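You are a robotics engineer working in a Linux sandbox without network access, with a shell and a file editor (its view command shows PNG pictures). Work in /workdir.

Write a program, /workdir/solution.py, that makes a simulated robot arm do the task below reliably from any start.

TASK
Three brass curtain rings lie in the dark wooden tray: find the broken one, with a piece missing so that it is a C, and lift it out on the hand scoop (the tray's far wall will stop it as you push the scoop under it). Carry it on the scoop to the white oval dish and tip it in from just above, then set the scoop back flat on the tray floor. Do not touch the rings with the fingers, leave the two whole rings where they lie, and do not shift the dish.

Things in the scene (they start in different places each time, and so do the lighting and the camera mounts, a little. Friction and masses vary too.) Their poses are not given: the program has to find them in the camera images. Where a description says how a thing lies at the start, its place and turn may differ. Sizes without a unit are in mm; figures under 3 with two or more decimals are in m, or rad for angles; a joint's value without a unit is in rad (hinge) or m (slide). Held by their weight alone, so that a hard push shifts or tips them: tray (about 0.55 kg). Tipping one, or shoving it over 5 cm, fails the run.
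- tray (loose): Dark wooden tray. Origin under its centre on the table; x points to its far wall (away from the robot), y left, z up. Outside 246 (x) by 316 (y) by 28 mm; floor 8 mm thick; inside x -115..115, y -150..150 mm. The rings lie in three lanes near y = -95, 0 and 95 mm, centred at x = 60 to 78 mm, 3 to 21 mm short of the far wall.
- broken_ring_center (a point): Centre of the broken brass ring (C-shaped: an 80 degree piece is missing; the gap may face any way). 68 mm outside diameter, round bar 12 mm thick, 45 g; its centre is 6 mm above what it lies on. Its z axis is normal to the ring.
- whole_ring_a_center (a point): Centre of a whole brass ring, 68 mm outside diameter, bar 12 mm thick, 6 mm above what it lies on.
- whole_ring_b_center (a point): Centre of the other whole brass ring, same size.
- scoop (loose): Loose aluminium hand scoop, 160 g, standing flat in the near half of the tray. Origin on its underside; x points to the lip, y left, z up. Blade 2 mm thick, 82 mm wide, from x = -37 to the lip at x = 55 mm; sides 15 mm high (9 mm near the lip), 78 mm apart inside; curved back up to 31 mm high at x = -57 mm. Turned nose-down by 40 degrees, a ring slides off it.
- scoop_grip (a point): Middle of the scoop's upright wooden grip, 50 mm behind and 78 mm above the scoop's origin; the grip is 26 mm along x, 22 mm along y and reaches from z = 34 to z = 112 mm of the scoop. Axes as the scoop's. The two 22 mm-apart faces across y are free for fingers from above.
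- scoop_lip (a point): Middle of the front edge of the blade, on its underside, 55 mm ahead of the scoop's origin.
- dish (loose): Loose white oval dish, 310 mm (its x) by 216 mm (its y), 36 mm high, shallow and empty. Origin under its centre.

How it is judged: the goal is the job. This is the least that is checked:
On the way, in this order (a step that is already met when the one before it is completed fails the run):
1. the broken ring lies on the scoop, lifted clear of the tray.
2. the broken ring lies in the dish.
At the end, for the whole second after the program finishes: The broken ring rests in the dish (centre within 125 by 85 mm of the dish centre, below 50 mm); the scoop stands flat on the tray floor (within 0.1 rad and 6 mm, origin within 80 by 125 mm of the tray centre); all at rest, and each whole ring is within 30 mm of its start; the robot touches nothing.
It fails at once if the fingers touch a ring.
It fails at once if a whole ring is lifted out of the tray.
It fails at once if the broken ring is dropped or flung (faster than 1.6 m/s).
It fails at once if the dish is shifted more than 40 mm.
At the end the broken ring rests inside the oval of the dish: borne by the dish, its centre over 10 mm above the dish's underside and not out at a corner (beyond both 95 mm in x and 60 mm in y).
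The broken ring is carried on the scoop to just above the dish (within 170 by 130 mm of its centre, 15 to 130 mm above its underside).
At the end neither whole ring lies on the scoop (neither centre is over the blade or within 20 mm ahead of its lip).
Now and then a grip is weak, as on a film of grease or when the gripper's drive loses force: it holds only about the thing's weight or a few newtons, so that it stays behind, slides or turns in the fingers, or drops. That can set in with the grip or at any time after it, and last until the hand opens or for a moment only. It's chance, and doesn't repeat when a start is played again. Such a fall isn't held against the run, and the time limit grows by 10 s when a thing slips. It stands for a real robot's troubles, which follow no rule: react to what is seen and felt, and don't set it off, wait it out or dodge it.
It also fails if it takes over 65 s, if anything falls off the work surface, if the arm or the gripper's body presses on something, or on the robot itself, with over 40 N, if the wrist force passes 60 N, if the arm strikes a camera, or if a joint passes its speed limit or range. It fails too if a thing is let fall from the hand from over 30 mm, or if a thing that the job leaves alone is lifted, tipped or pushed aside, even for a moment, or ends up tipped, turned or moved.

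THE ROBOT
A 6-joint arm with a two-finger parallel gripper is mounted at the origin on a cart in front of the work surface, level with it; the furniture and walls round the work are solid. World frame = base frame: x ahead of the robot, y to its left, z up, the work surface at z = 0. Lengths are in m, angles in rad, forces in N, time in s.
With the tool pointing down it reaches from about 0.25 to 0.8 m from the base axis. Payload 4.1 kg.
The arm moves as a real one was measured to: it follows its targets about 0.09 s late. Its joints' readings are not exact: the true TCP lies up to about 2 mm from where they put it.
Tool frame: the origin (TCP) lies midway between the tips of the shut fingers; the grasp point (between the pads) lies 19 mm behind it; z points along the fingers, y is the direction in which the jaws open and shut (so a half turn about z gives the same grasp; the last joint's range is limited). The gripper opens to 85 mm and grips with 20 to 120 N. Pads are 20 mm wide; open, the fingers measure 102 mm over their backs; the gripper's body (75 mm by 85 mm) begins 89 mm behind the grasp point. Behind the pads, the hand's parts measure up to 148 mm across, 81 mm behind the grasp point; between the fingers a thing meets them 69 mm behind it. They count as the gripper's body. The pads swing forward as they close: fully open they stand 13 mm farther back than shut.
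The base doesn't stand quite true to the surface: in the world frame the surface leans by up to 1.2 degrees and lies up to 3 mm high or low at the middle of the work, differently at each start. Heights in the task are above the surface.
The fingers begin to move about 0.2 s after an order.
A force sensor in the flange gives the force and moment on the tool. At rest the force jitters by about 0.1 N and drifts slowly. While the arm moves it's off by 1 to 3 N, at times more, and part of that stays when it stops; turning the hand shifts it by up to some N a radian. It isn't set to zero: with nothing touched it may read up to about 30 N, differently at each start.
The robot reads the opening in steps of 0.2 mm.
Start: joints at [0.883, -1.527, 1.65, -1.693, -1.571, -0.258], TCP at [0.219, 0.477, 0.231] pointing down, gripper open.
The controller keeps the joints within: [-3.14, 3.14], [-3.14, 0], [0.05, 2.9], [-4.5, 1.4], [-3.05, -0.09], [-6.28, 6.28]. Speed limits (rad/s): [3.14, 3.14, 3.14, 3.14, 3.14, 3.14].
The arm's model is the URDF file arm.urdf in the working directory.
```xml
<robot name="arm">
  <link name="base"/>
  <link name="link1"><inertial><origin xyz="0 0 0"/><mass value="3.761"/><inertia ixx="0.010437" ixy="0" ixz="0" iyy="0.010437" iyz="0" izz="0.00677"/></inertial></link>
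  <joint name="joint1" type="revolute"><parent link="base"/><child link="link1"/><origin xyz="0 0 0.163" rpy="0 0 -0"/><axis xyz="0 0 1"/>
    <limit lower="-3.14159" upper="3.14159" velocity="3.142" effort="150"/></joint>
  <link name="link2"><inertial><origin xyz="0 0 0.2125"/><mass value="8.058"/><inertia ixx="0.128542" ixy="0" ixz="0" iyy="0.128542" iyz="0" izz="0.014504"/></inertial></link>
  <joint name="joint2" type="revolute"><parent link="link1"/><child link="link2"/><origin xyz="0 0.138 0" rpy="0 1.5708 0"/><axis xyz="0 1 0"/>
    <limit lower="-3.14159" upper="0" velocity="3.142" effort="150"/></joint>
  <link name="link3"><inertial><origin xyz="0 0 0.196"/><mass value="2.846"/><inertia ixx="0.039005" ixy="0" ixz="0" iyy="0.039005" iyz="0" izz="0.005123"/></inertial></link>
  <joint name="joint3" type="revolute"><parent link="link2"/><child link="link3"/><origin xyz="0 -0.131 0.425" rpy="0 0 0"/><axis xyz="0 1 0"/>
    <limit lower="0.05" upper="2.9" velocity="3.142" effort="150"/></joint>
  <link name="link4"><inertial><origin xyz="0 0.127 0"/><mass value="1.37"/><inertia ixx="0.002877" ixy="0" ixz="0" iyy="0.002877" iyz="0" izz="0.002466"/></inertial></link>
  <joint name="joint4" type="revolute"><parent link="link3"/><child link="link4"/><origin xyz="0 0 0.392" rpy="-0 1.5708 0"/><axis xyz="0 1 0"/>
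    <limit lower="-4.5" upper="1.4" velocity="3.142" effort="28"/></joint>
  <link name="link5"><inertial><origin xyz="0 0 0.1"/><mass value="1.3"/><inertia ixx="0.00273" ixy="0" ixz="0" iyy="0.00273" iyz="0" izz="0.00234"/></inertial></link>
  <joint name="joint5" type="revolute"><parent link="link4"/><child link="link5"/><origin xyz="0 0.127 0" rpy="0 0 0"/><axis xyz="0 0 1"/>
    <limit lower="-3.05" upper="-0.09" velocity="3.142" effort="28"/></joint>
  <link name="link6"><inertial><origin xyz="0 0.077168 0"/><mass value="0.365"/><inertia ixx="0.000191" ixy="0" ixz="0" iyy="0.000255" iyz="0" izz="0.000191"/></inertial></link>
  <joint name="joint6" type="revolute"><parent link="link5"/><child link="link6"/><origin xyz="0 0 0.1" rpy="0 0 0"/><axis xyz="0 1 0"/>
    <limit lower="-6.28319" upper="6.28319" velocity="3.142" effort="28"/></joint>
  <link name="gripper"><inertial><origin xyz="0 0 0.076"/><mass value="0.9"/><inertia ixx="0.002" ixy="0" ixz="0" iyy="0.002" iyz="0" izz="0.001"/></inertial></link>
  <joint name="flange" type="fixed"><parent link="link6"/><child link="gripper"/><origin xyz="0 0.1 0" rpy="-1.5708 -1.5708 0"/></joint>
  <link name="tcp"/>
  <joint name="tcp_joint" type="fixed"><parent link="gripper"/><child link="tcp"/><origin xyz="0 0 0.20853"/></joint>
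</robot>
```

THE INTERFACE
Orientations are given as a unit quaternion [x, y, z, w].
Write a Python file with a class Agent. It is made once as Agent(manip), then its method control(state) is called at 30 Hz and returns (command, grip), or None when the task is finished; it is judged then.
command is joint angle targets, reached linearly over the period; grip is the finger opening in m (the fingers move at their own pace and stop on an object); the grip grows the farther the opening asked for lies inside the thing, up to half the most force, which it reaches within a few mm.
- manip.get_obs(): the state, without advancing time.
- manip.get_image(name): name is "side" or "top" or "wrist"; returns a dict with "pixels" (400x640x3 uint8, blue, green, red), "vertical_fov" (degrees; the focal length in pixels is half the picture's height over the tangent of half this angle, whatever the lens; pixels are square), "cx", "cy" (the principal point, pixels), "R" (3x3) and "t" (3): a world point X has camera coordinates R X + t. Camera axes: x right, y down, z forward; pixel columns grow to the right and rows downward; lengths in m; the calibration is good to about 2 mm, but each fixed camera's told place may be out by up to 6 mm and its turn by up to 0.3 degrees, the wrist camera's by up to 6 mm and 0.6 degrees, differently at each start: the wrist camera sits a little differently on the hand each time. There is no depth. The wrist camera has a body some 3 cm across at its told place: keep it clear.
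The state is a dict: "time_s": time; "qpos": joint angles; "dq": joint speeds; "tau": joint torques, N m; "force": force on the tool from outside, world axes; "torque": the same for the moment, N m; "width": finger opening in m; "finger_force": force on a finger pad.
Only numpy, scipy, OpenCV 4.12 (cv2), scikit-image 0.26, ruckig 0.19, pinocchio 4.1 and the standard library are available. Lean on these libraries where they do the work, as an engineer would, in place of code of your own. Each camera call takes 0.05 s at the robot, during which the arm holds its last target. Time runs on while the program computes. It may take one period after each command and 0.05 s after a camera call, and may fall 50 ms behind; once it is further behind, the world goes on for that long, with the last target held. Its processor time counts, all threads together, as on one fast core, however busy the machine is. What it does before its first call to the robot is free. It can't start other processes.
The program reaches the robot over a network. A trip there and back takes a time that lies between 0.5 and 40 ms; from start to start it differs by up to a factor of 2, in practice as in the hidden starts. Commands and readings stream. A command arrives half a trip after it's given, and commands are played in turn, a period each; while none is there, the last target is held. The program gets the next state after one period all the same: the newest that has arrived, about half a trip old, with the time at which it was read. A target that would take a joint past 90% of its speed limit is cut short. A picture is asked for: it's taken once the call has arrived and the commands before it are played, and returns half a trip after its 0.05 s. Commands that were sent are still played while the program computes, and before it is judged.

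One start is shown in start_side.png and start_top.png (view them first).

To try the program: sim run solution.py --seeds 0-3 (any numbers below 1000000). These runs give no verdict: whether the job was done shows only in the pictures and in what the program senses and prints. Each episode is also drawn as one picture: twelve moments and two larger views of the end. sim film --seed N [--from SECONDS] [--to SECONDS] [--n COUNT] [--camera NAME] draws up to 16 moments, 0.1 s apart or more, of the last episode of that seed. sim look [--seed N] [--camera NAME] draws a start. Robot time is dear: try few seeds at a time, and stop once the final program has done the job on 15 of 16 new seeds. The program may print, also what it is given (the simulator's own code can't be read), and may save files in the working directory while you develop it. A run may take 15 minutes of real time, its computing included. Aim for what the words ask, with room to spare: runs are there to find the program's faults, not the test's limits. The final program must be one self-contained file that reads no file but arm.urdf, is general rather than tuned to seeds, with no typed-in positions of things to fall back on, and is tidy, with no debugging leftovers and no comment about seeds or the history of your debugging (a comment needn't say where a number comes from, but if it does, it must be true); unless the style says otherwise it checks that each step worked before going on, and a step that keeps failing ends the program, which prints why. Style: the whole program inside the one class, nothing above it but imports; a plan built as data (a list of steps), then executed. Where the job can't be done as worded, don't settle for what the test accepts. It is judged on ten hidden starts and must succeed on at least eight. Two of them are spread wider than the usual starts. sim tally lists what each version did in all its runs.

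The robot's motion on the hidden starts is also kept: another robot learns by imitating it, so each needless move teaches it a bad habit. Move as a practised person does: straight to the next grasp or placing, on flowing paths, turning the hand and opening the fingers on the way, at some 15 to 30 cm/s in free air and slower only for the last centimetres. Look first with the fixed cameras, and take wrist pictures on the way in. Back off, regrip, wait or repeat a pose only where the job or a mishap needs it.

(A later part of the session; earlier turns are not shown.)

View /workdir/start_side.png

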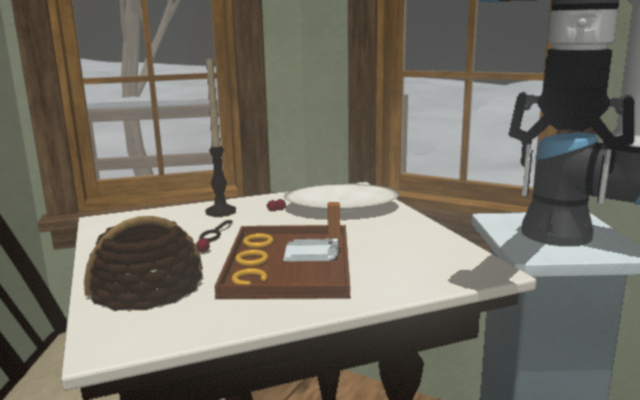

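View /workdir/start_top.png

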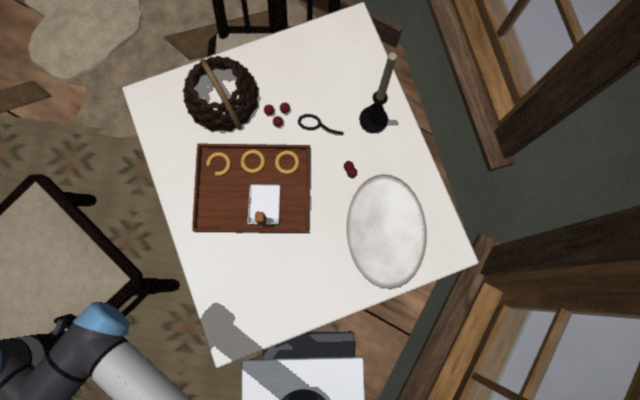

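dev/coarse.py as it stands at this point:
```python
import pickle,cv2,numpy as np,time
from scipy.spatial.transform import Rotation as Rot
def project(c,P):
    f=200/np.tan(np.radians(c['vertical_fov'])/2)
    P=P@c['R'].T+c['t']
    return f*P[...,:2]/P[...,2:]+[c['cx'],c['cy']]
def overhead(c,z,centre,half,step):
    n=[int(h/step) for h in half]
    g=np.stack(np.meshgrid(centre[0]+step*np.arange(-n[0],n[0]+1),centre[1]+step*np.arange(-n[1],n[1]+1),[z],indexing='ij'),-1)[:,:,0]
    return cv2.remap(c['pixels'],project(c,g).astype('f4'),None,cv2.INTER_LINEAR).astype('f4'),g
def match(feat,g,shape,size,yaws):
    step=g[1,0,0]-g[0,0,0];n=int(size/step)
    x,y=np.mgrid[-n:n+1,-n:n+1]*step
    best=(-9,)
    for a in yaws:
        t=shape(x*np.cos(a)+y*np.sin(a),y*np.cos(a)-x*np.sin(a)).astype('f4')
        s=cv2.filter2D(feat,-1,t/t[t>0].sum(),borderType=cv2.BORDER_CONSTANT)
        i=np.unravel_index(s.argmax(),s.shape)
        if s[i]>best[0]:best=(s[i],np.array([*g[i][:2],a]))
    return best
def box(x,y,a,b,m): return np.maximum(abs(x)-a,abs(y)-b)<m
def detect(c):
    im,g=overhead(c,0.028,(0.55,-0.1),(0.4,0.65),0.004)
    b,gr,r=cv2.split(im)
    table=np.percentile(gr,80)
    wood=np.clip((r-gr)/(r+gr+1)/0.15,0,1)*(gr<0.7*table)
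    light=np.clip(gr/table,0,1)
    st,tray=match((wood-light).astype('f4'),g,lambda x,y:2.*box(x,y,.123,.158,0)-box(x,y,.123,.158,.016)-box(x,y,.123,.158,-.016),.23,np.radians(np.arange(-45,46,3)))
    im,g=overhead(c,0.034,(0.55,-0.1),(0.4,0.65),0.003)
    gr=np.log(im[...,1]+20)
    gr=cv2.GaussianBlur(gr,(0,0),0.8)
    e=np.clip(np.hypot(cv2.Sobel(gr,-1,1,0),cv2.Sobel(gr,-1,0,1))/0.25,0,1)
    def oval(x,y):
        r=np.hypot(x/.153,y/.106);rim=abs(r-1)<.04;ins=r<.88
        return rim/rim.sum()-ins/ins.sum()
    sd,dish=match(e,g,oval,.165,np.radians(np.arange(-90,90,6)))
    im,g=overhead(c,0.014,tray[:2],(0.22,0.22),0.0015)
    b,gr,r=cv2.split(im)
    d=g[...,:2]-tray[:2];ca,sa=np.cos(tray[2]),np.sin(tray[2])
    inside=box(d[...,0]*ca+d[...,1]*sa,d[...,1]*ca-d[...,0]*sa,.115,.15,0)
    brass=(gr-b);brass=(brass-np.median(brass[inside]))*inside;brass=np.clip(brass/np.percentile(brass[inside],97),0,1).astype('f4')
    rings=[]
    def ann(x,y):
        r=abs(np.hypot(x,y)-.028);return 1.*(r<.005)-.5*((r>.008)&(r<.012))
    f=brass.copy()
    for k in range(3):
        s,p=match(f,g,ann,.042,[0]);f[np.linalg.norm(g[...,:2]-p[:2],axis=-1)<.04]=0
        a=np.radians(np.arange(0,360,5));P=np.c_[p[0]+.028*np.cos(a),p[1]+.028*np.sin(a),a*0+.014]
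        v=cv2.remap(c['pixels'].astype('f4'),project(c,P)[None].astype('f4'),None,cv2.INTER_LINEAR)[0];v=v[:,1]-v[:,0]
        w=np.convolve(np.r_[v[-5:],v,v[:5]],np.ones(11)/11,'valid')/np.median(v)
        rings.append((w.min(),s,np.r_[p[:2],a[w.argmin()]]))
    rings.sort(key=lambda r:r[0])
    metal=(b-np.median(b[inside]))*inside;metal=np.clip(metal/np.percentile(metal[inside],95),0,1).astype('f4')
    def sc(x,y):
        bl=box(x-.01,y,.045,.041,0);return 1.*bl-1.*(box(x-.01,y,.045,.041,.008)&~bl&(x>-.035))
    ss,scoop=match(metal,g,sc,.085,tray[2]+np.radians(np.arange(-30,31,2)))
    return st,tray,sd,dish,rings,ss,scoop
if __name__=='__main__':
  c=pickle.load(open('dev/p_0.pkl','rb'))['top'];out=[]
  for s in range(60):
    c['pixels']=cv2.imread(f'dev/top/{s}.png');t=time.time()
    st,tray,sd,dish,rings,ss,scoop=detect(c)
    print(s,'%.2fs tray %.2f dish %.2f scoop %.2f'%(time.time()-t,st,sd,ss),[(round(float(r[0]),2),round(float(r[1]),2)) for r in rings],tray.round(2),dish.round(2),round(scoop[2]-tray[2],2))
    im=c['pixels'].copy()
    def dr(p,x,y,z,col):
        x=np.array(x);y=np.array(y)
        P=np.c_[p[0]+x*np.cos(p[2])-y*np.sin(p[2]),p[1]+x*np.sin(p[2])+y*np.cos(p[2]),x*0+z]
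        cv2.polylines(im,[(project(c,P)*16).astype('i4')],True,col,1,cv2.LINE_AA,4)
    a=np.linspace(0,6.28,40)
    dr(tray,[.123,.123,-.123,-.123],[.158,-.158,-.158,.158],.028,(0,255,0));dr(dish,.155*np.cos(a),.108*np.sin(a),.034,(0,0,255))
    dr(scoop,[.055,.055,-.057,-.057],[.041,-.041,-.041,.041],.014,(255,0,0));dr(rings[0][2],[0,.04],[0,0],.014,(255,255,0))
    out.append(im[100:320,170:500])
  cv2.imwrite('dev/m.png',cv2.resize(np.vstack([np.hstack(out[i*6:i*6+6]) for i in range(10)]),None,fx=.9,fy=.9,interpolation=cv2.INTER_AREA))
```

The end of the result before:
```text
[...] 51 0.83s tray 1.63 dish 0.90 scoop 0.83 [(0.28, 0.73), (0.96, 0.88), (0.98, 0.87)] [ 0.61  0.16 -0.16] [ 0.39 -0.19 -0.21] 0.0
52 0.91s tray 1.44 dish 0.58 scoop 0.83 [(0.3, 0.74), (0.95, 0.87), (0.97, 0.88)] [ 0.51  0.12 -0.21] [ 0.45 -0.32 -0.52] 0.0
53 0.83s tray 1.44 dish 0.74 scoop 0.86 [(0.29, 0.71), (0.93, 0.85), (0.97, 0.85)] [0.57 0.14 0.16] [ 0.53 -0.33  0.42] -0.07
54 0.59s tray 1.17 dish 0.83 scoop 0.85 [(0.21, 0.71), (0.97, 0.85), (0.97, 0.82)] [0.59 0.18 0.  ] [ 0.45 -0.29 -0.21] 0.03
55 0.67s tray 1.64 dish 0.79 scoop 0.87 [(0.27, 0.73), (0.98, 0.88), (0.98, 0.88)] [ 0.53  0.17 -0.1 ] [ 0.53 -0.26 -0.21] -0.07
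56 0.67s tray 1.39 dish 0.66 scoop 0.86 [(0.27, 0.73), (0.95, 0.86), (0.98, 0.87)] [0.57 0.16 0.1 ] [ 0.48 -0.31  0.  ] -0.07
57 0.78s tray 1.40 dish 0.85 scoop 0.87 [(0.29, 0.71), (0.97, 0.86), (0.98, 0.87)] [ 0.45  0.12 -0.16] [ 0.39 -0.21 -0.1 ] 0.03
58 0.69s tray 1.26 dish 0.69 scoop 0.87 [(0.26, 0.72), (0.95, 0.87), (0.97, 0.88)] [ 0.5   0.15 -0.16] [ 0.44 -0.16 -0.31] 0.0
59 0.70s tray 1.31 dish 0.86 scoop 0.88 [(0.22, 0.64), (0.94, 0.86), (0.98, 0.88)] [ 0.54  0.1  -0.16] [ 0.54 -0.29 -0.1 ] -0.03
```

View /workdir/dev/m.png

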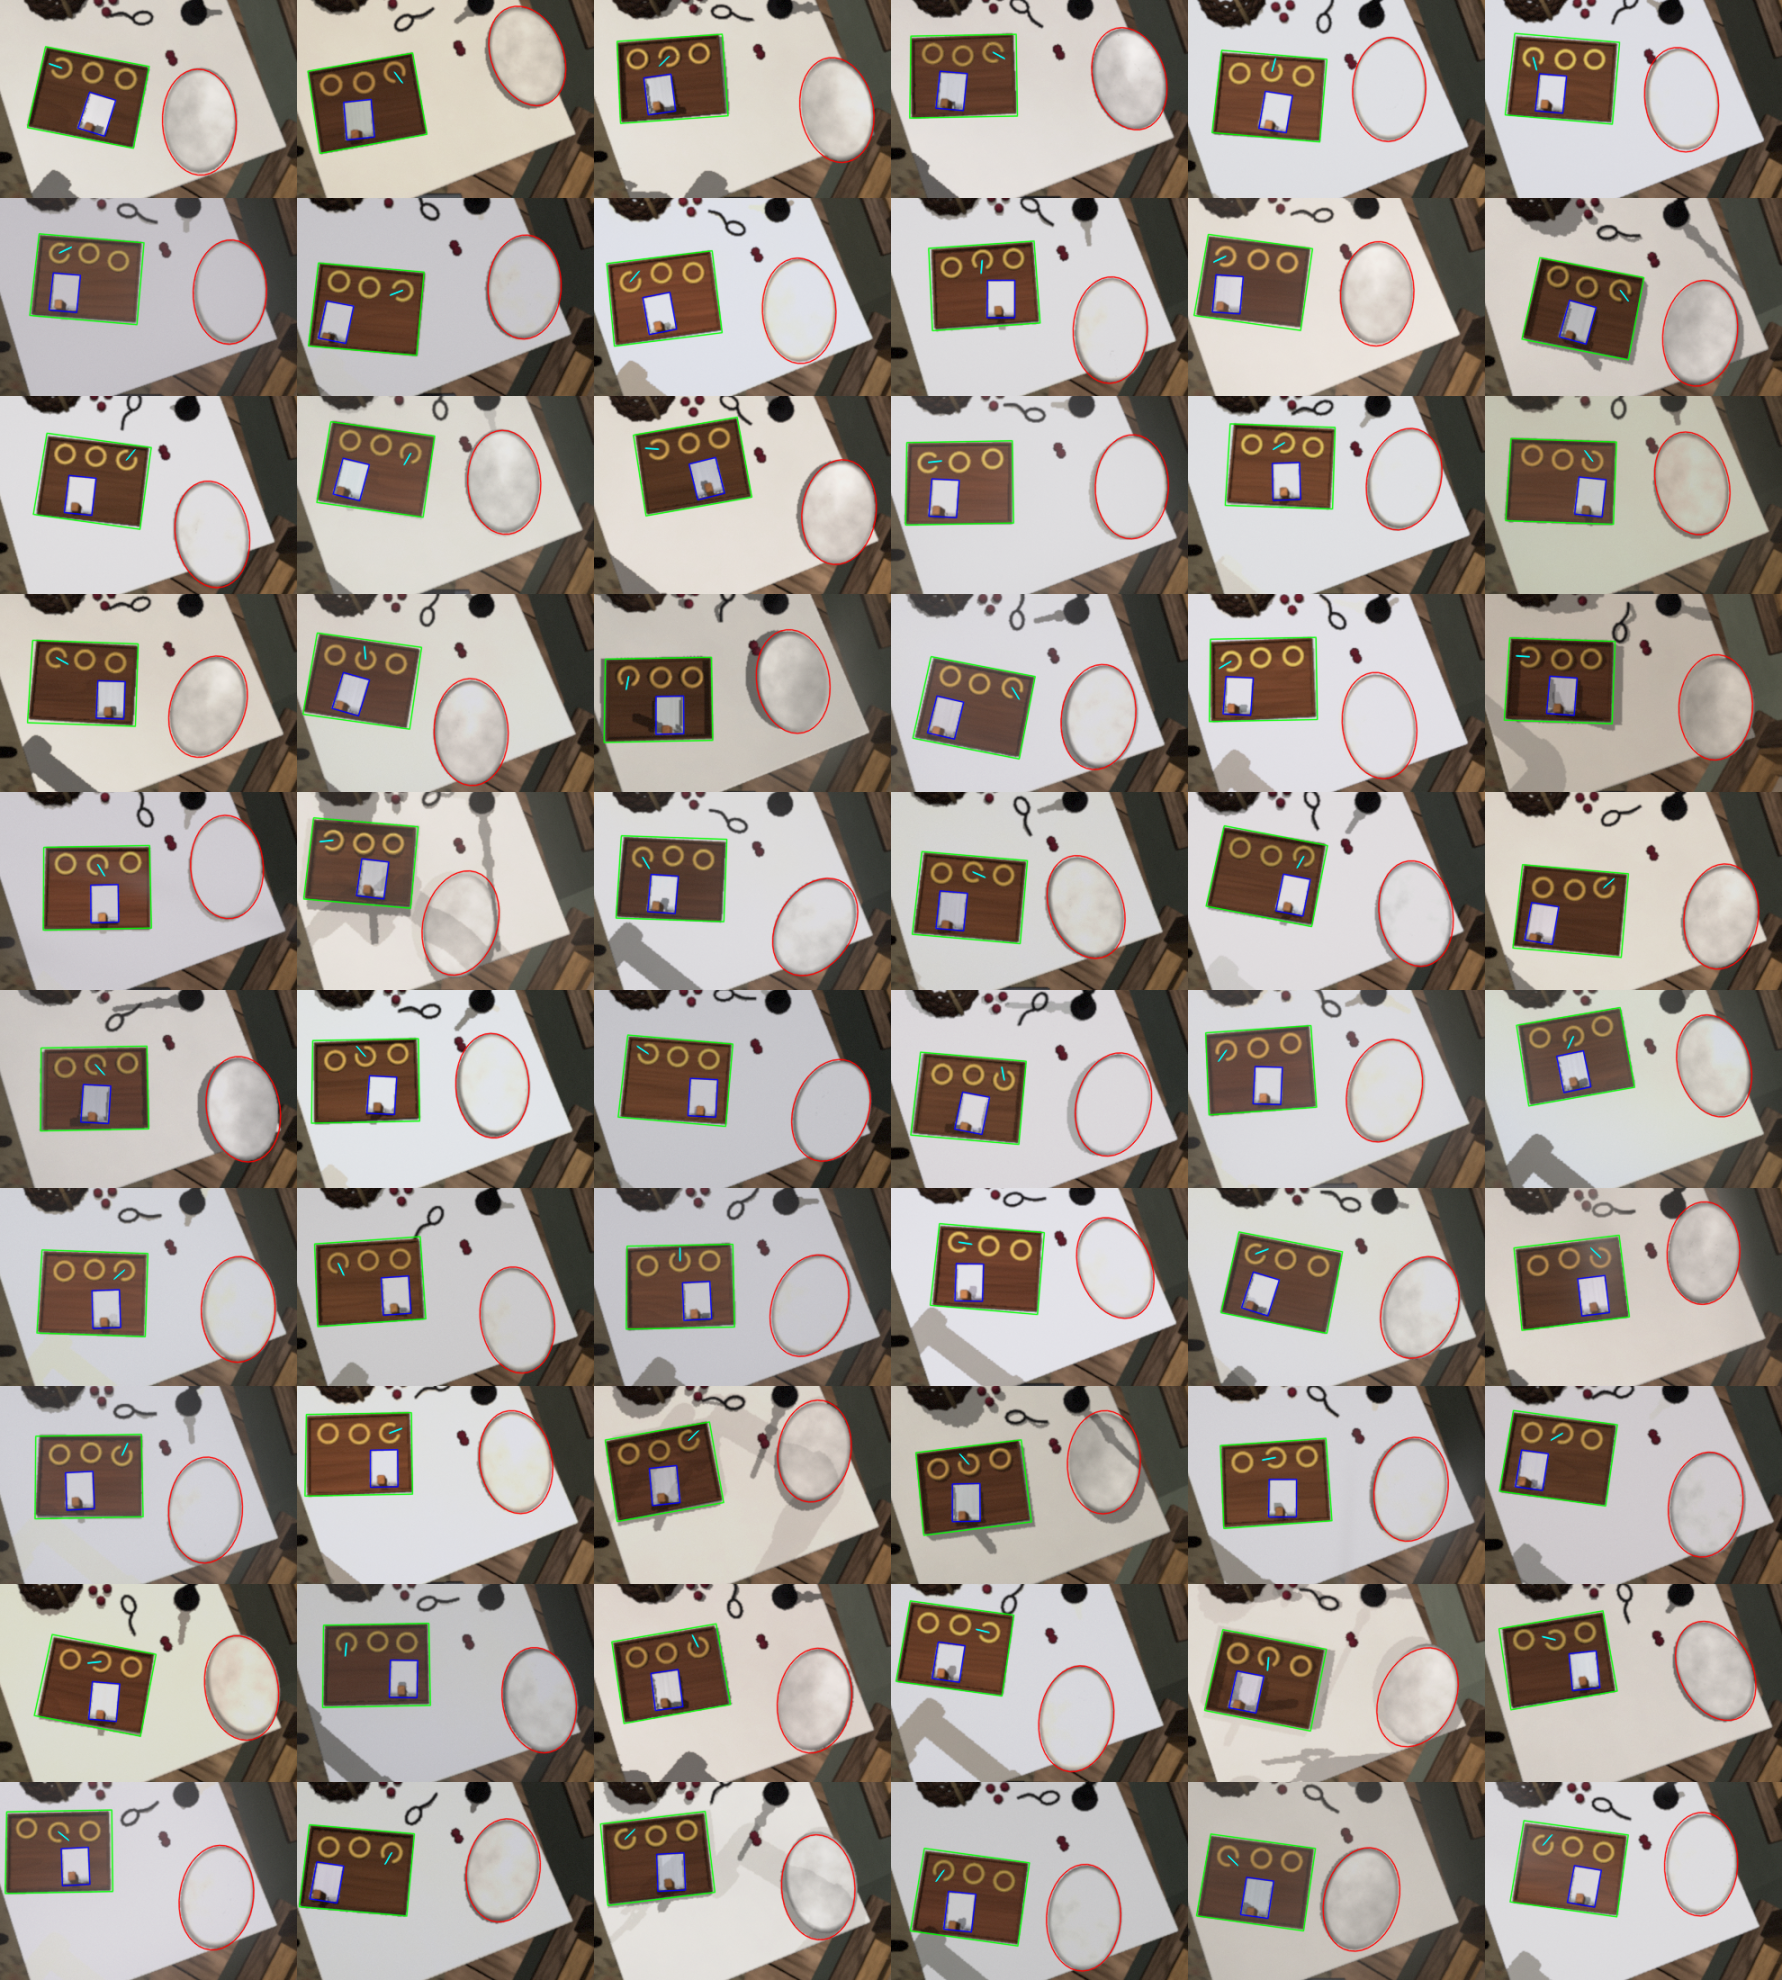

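```bash
cd /workdir; cat > dev/explore.py <<'E'
import sys,pickle,numpy as np,pinocchio as pin
from scipy.spatial.transform import Rotation as Rot
exec(open('dev/coarse.py').read().split("if __name__")[0])
def se3(p): return pin.SE3(pin.rpy.rpyToMatrix(p[5],p[4],p[3]),np.array(p[:3],float))
def vec(T): return np.r_[T.translation,pin.rpy.matrixToRpy(T.rotation)[::-1]]
class Agent:
    def __init__(s,manip):
        s.m=manip;s.model=pin.buildModelFromUrdf('arm.urdf');s.data=s.model.createData();s.f=s.model.getFrameId('tcp')
        l=np.radians(20);R=np.array([[np.cos(l),0,np.sin(l)],[0,-1,0],[np.sin(l),0,-np.cos(l)]])
        s.H=pin.SE3(R,np.array([-.105,0,.078])+.019*R[:,2]);s.g=s.run();s.strokes=[];s.grip=.085;s.log=[];s.pics=[];s.q=None;s.tag=''
    def fk(s,q):
        pin.framesForwardKinematics(s.model,s.data,q);return s.data.oMf[s.f].copy()
    def control(s,st):
        s.st=st
        if s.q is None:
            s.q=st['qpos'].copy();s.goal=vec(s.fk(s.q)*s.H.inverse())
        try: next(s.g)
        except StopIteration:
            pickle.dump((s.log,s.pics),open('dev/e_%.3f.pkl'%s.tray[0],'wb'));print('saved',s.tray);return None
        p=s.goal.copy()
        for k in s.strokes:
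            k[2]+=1;u=min(1,k[2]/k[1]);p-=k[0]*(1-u**3*(10-15*u+6*u*u))
        s.strokes=[k for k in s.strokes if k[2]<k[1]];s.p=p
        T=se3(p)*s.H
        for _ in range(3):
            e=pin.log6(s.fk(s.q).actInv(T)).vector
            s.q=s.q+np.linalg.solve(pin.computeFrameJacobian(s.model,s.data,s.q,s.f),e)
        s.log.append(dict(st,cmd=p,act=vec(s.fk(st['qpos'])*s.H.inverse()),tag=s.tag,q=s.q))
        return s.q,s.grip
    def go(s,p,T,frac=1):
        s.strokes.append([np.array(p)-s.goal,int(T*30),0]);s.goal=np.array(p,float)
        for _ in range(int(T*30*frac)): yield
    def wait(s,T):
        for _ in range(int(T*30)): yield
    def pic(s,n='wrist'):
        c=s.m.get_image(n);c.update(name=n,tag=s.tag,st=s.m.get_obs(),cmd=s.q.copy());s.pics.append(c);return c
    def touch(s,th):
        yield from s.wait(.2);f0=s.st['force'][2]
        for _ in range(90):
            s.goal[2]-=.0002;yield
            if s.st['force'][2]-f0>th:break
    def run(s):
        s.tag='start';c=s.pic('top');s.pic('side');s.pic()
        _,tray,_,dish,rings,_,sc=detect(c);s.tray=tray
        yield
        u=lambda a:np.array([np.cos(a),np.sin(a)])
        g=np.r_[sc[:2]+.055*u(sc[2]),.008,sc[2],0,0];Z=np.eye(6)[2];P=np.eye(6)[4]
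        s.tag='appr';s.grip=.06
        yield from s.go(g+.08*Z,2.5,.5);s.pic();yield from s.wait(.5);s.pic();yield from s.wait(1);s.tag='hover';s.pic()
        yield from s.go(g,1);yield from s.wait(.2);s.pic();s.tag='close';s.grip=.01;yield from s.wait(1);s.pic();s.pic('side');s.pic('top')
        r=rings[0][2][:2];d=u(tray[2]);x=(r-tray[:2])@d
        a=np.r_[r-.044*d,.008,tray[2],.07,0];s.tag='lane'
        yield from s.go(g+.012*Z,.5,.6);yield from s.go(a+.012*Z,1.2,.8);yield from s.go(a+.005*Z,.5);s.pic()
        s.tag='touch';yield from s.touch(3);yield from s.wait(.5);s.pic()
        b=s.goal.copy();b[:2]=r+(.108-x)*d;s.tag='push'
        yield from s.go(b,2);yield from s.wait(.3);s.pic()
        s.tag='lift';b[:2]-=.008*d;yield from s.go(b+.06*Z-.2*P,1);yield from s.wait(.2);s.pic()
        h=np.arctan2(dish[1],dish[0]);s.tag='carry'
        e=np.r_[dish[:2]-.02*u(h),.068,h,-.1,0]
        yield from s.go(e,2.5);s.pic();s.tag='tip';e2=e.copy();e2[2]=.035;e2[4]=.8
        yield from s.go(e2,1.6);yield from s.wait(.3);s.pic();s.pic('side')
        s.tag='back';e[:2]-=.03*u(h);e[4]=.1;yield from s.go(e,1.2);s.pic();s.pic('side');s.pic('top')
        g=np.r_[tray[:2]+.015*d,.008,tray[2],0,0]
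        yield from s.go(g+.06*Z,2.2,.9);s.pic('top');s.pic('side');yield from s.go(g+.006*Z,.8);s.tag='set';yield from s.touch(3);s.pic()
        s.tag='open';s.grip=.06;yield from s.wait(.6);yield from s.go(s.goal+.08*Z,.8);s.pic()
E
sim run dev/explore.py --seeds 0-2; ls dev pics
```

```text
seed 0: ran (25.9 s, 0.55 s of it while the program computed)
  peaks (forces smoothed over 0.04 s; joint_speed as a share of its limit): {'wrist_N': 6.03, 'joint_speed': 0.41}
  printed:
    saved [ 0.538       0.108      -0.20943951]
seed 1: ran (26.12 s, 0.65 s of it while the program computed)
  peaks (forces smoothed over 0.04 s; joint_speed as a share of its limit): {'wrist_N': 4.98, 'joint_speed': 0.58}
  printed:
    saved [0.49       0.144      0.15707963]
seed 2: ran (26.22 s, 0.45 s of it while the program computed)
  peaks (forces smoothed over 0.04 s; joint_speed as a share of its limit): {'wrist_N': 4.92, 'joint_speed': 0.47}
  printed:
    saved [0.586      0.132      0.05235988]
seed 0 drawn, picture: /workdir/pics/film_5_0.png
seed 1 drawn, picture: /workdir/pics/film_5_1.png
seed 2 drawn, picture: /workdir/pics/film_5_2.png
3 run
dev:
a.py
coarse.py
e_0.490.pkl
e_0.538.pkl
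e_0.586.pkl
explore.py
m.png
p_0.pkl
p_1.pkl
probe.py
top

pics:
film_5_0.png
film_5_1.png
film_5_2.png
```

View /workdir/pics/film_5_1.png

```bash
cd /workdir; python -c "import matplotlib; print('mpl')"; cat > dev/sheet.py <<'E'
import sys,pickle,cv2,numpy as np
log,pics=pickle.load(open(sys.argv[1],'rb'))[:2]
ims=[]
for c in pics:
    if len(sys.argv)>2 and c['name']!=sys.argv[2]:continue
    im=c['pixels'].copy();cv2.putText(im,'%s %.1f'%(c['tag'],c['st']['time_s']),(5,20),0,.7,(0,255,0),2);ims.append(im)
while len(ims)%3:ims.append(ims[0]*0)
cv2.imwrite('dev/m.png',np.vstack([np.hstack(ims[i:i+3]) for i in range(0,len(ims),3)]))
E
python dev/sheet.py dev/e_0.490.pkl wrist
```

View /workdir/dev/m.png

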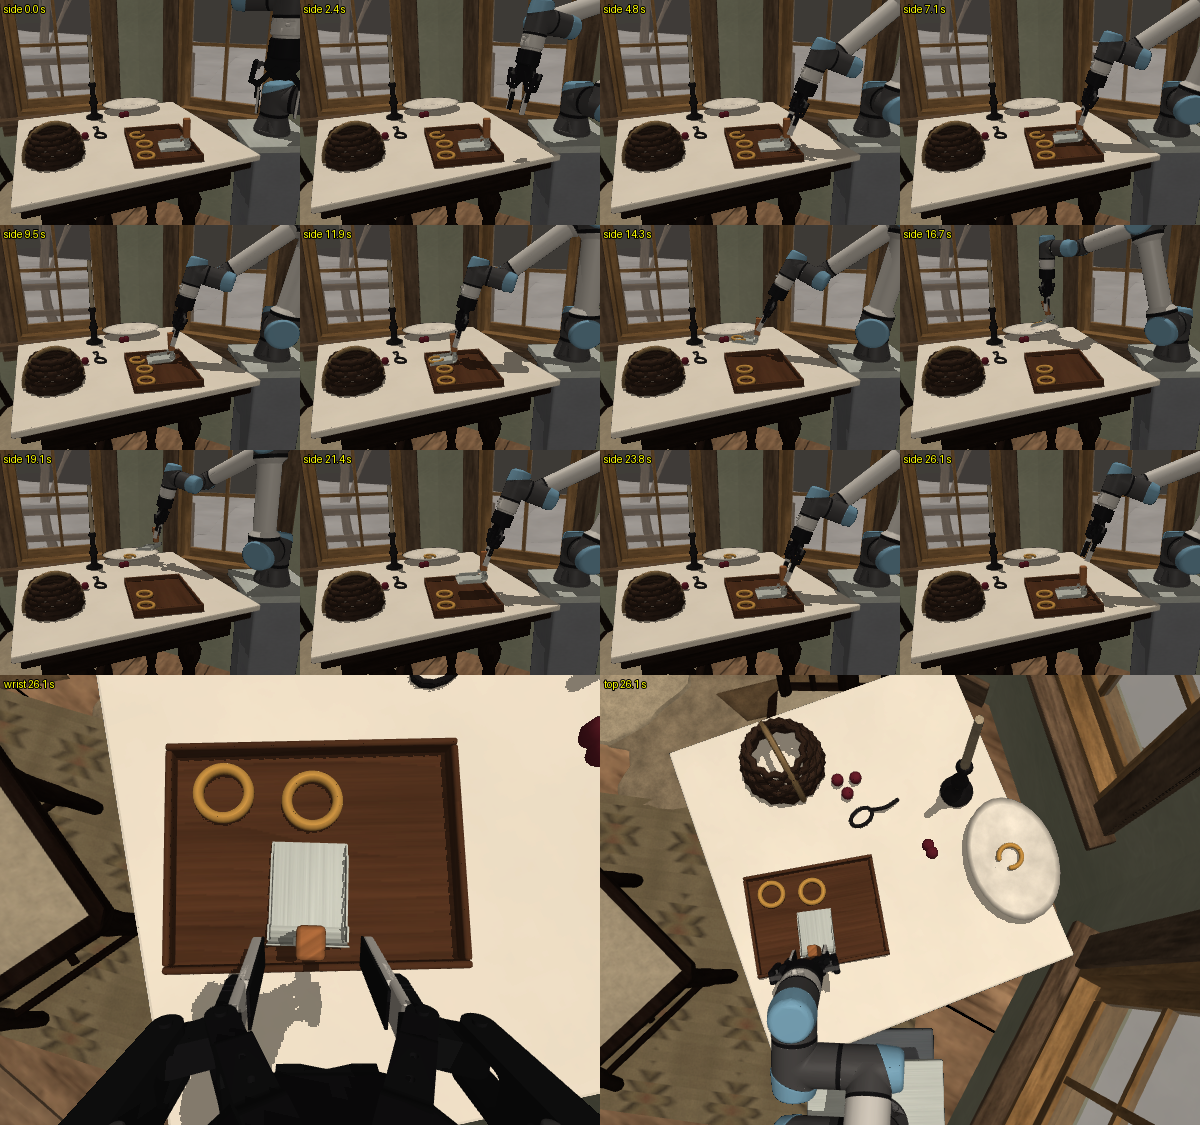

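```text
Traceback (most recent call last):
  File "<string>", line 1, in <module>
    import matplotlib; print('mpl')
    ^^^^^^^^^^^^^^^^^
ModuleNotFoundError: No module named 'matplotlib'
```

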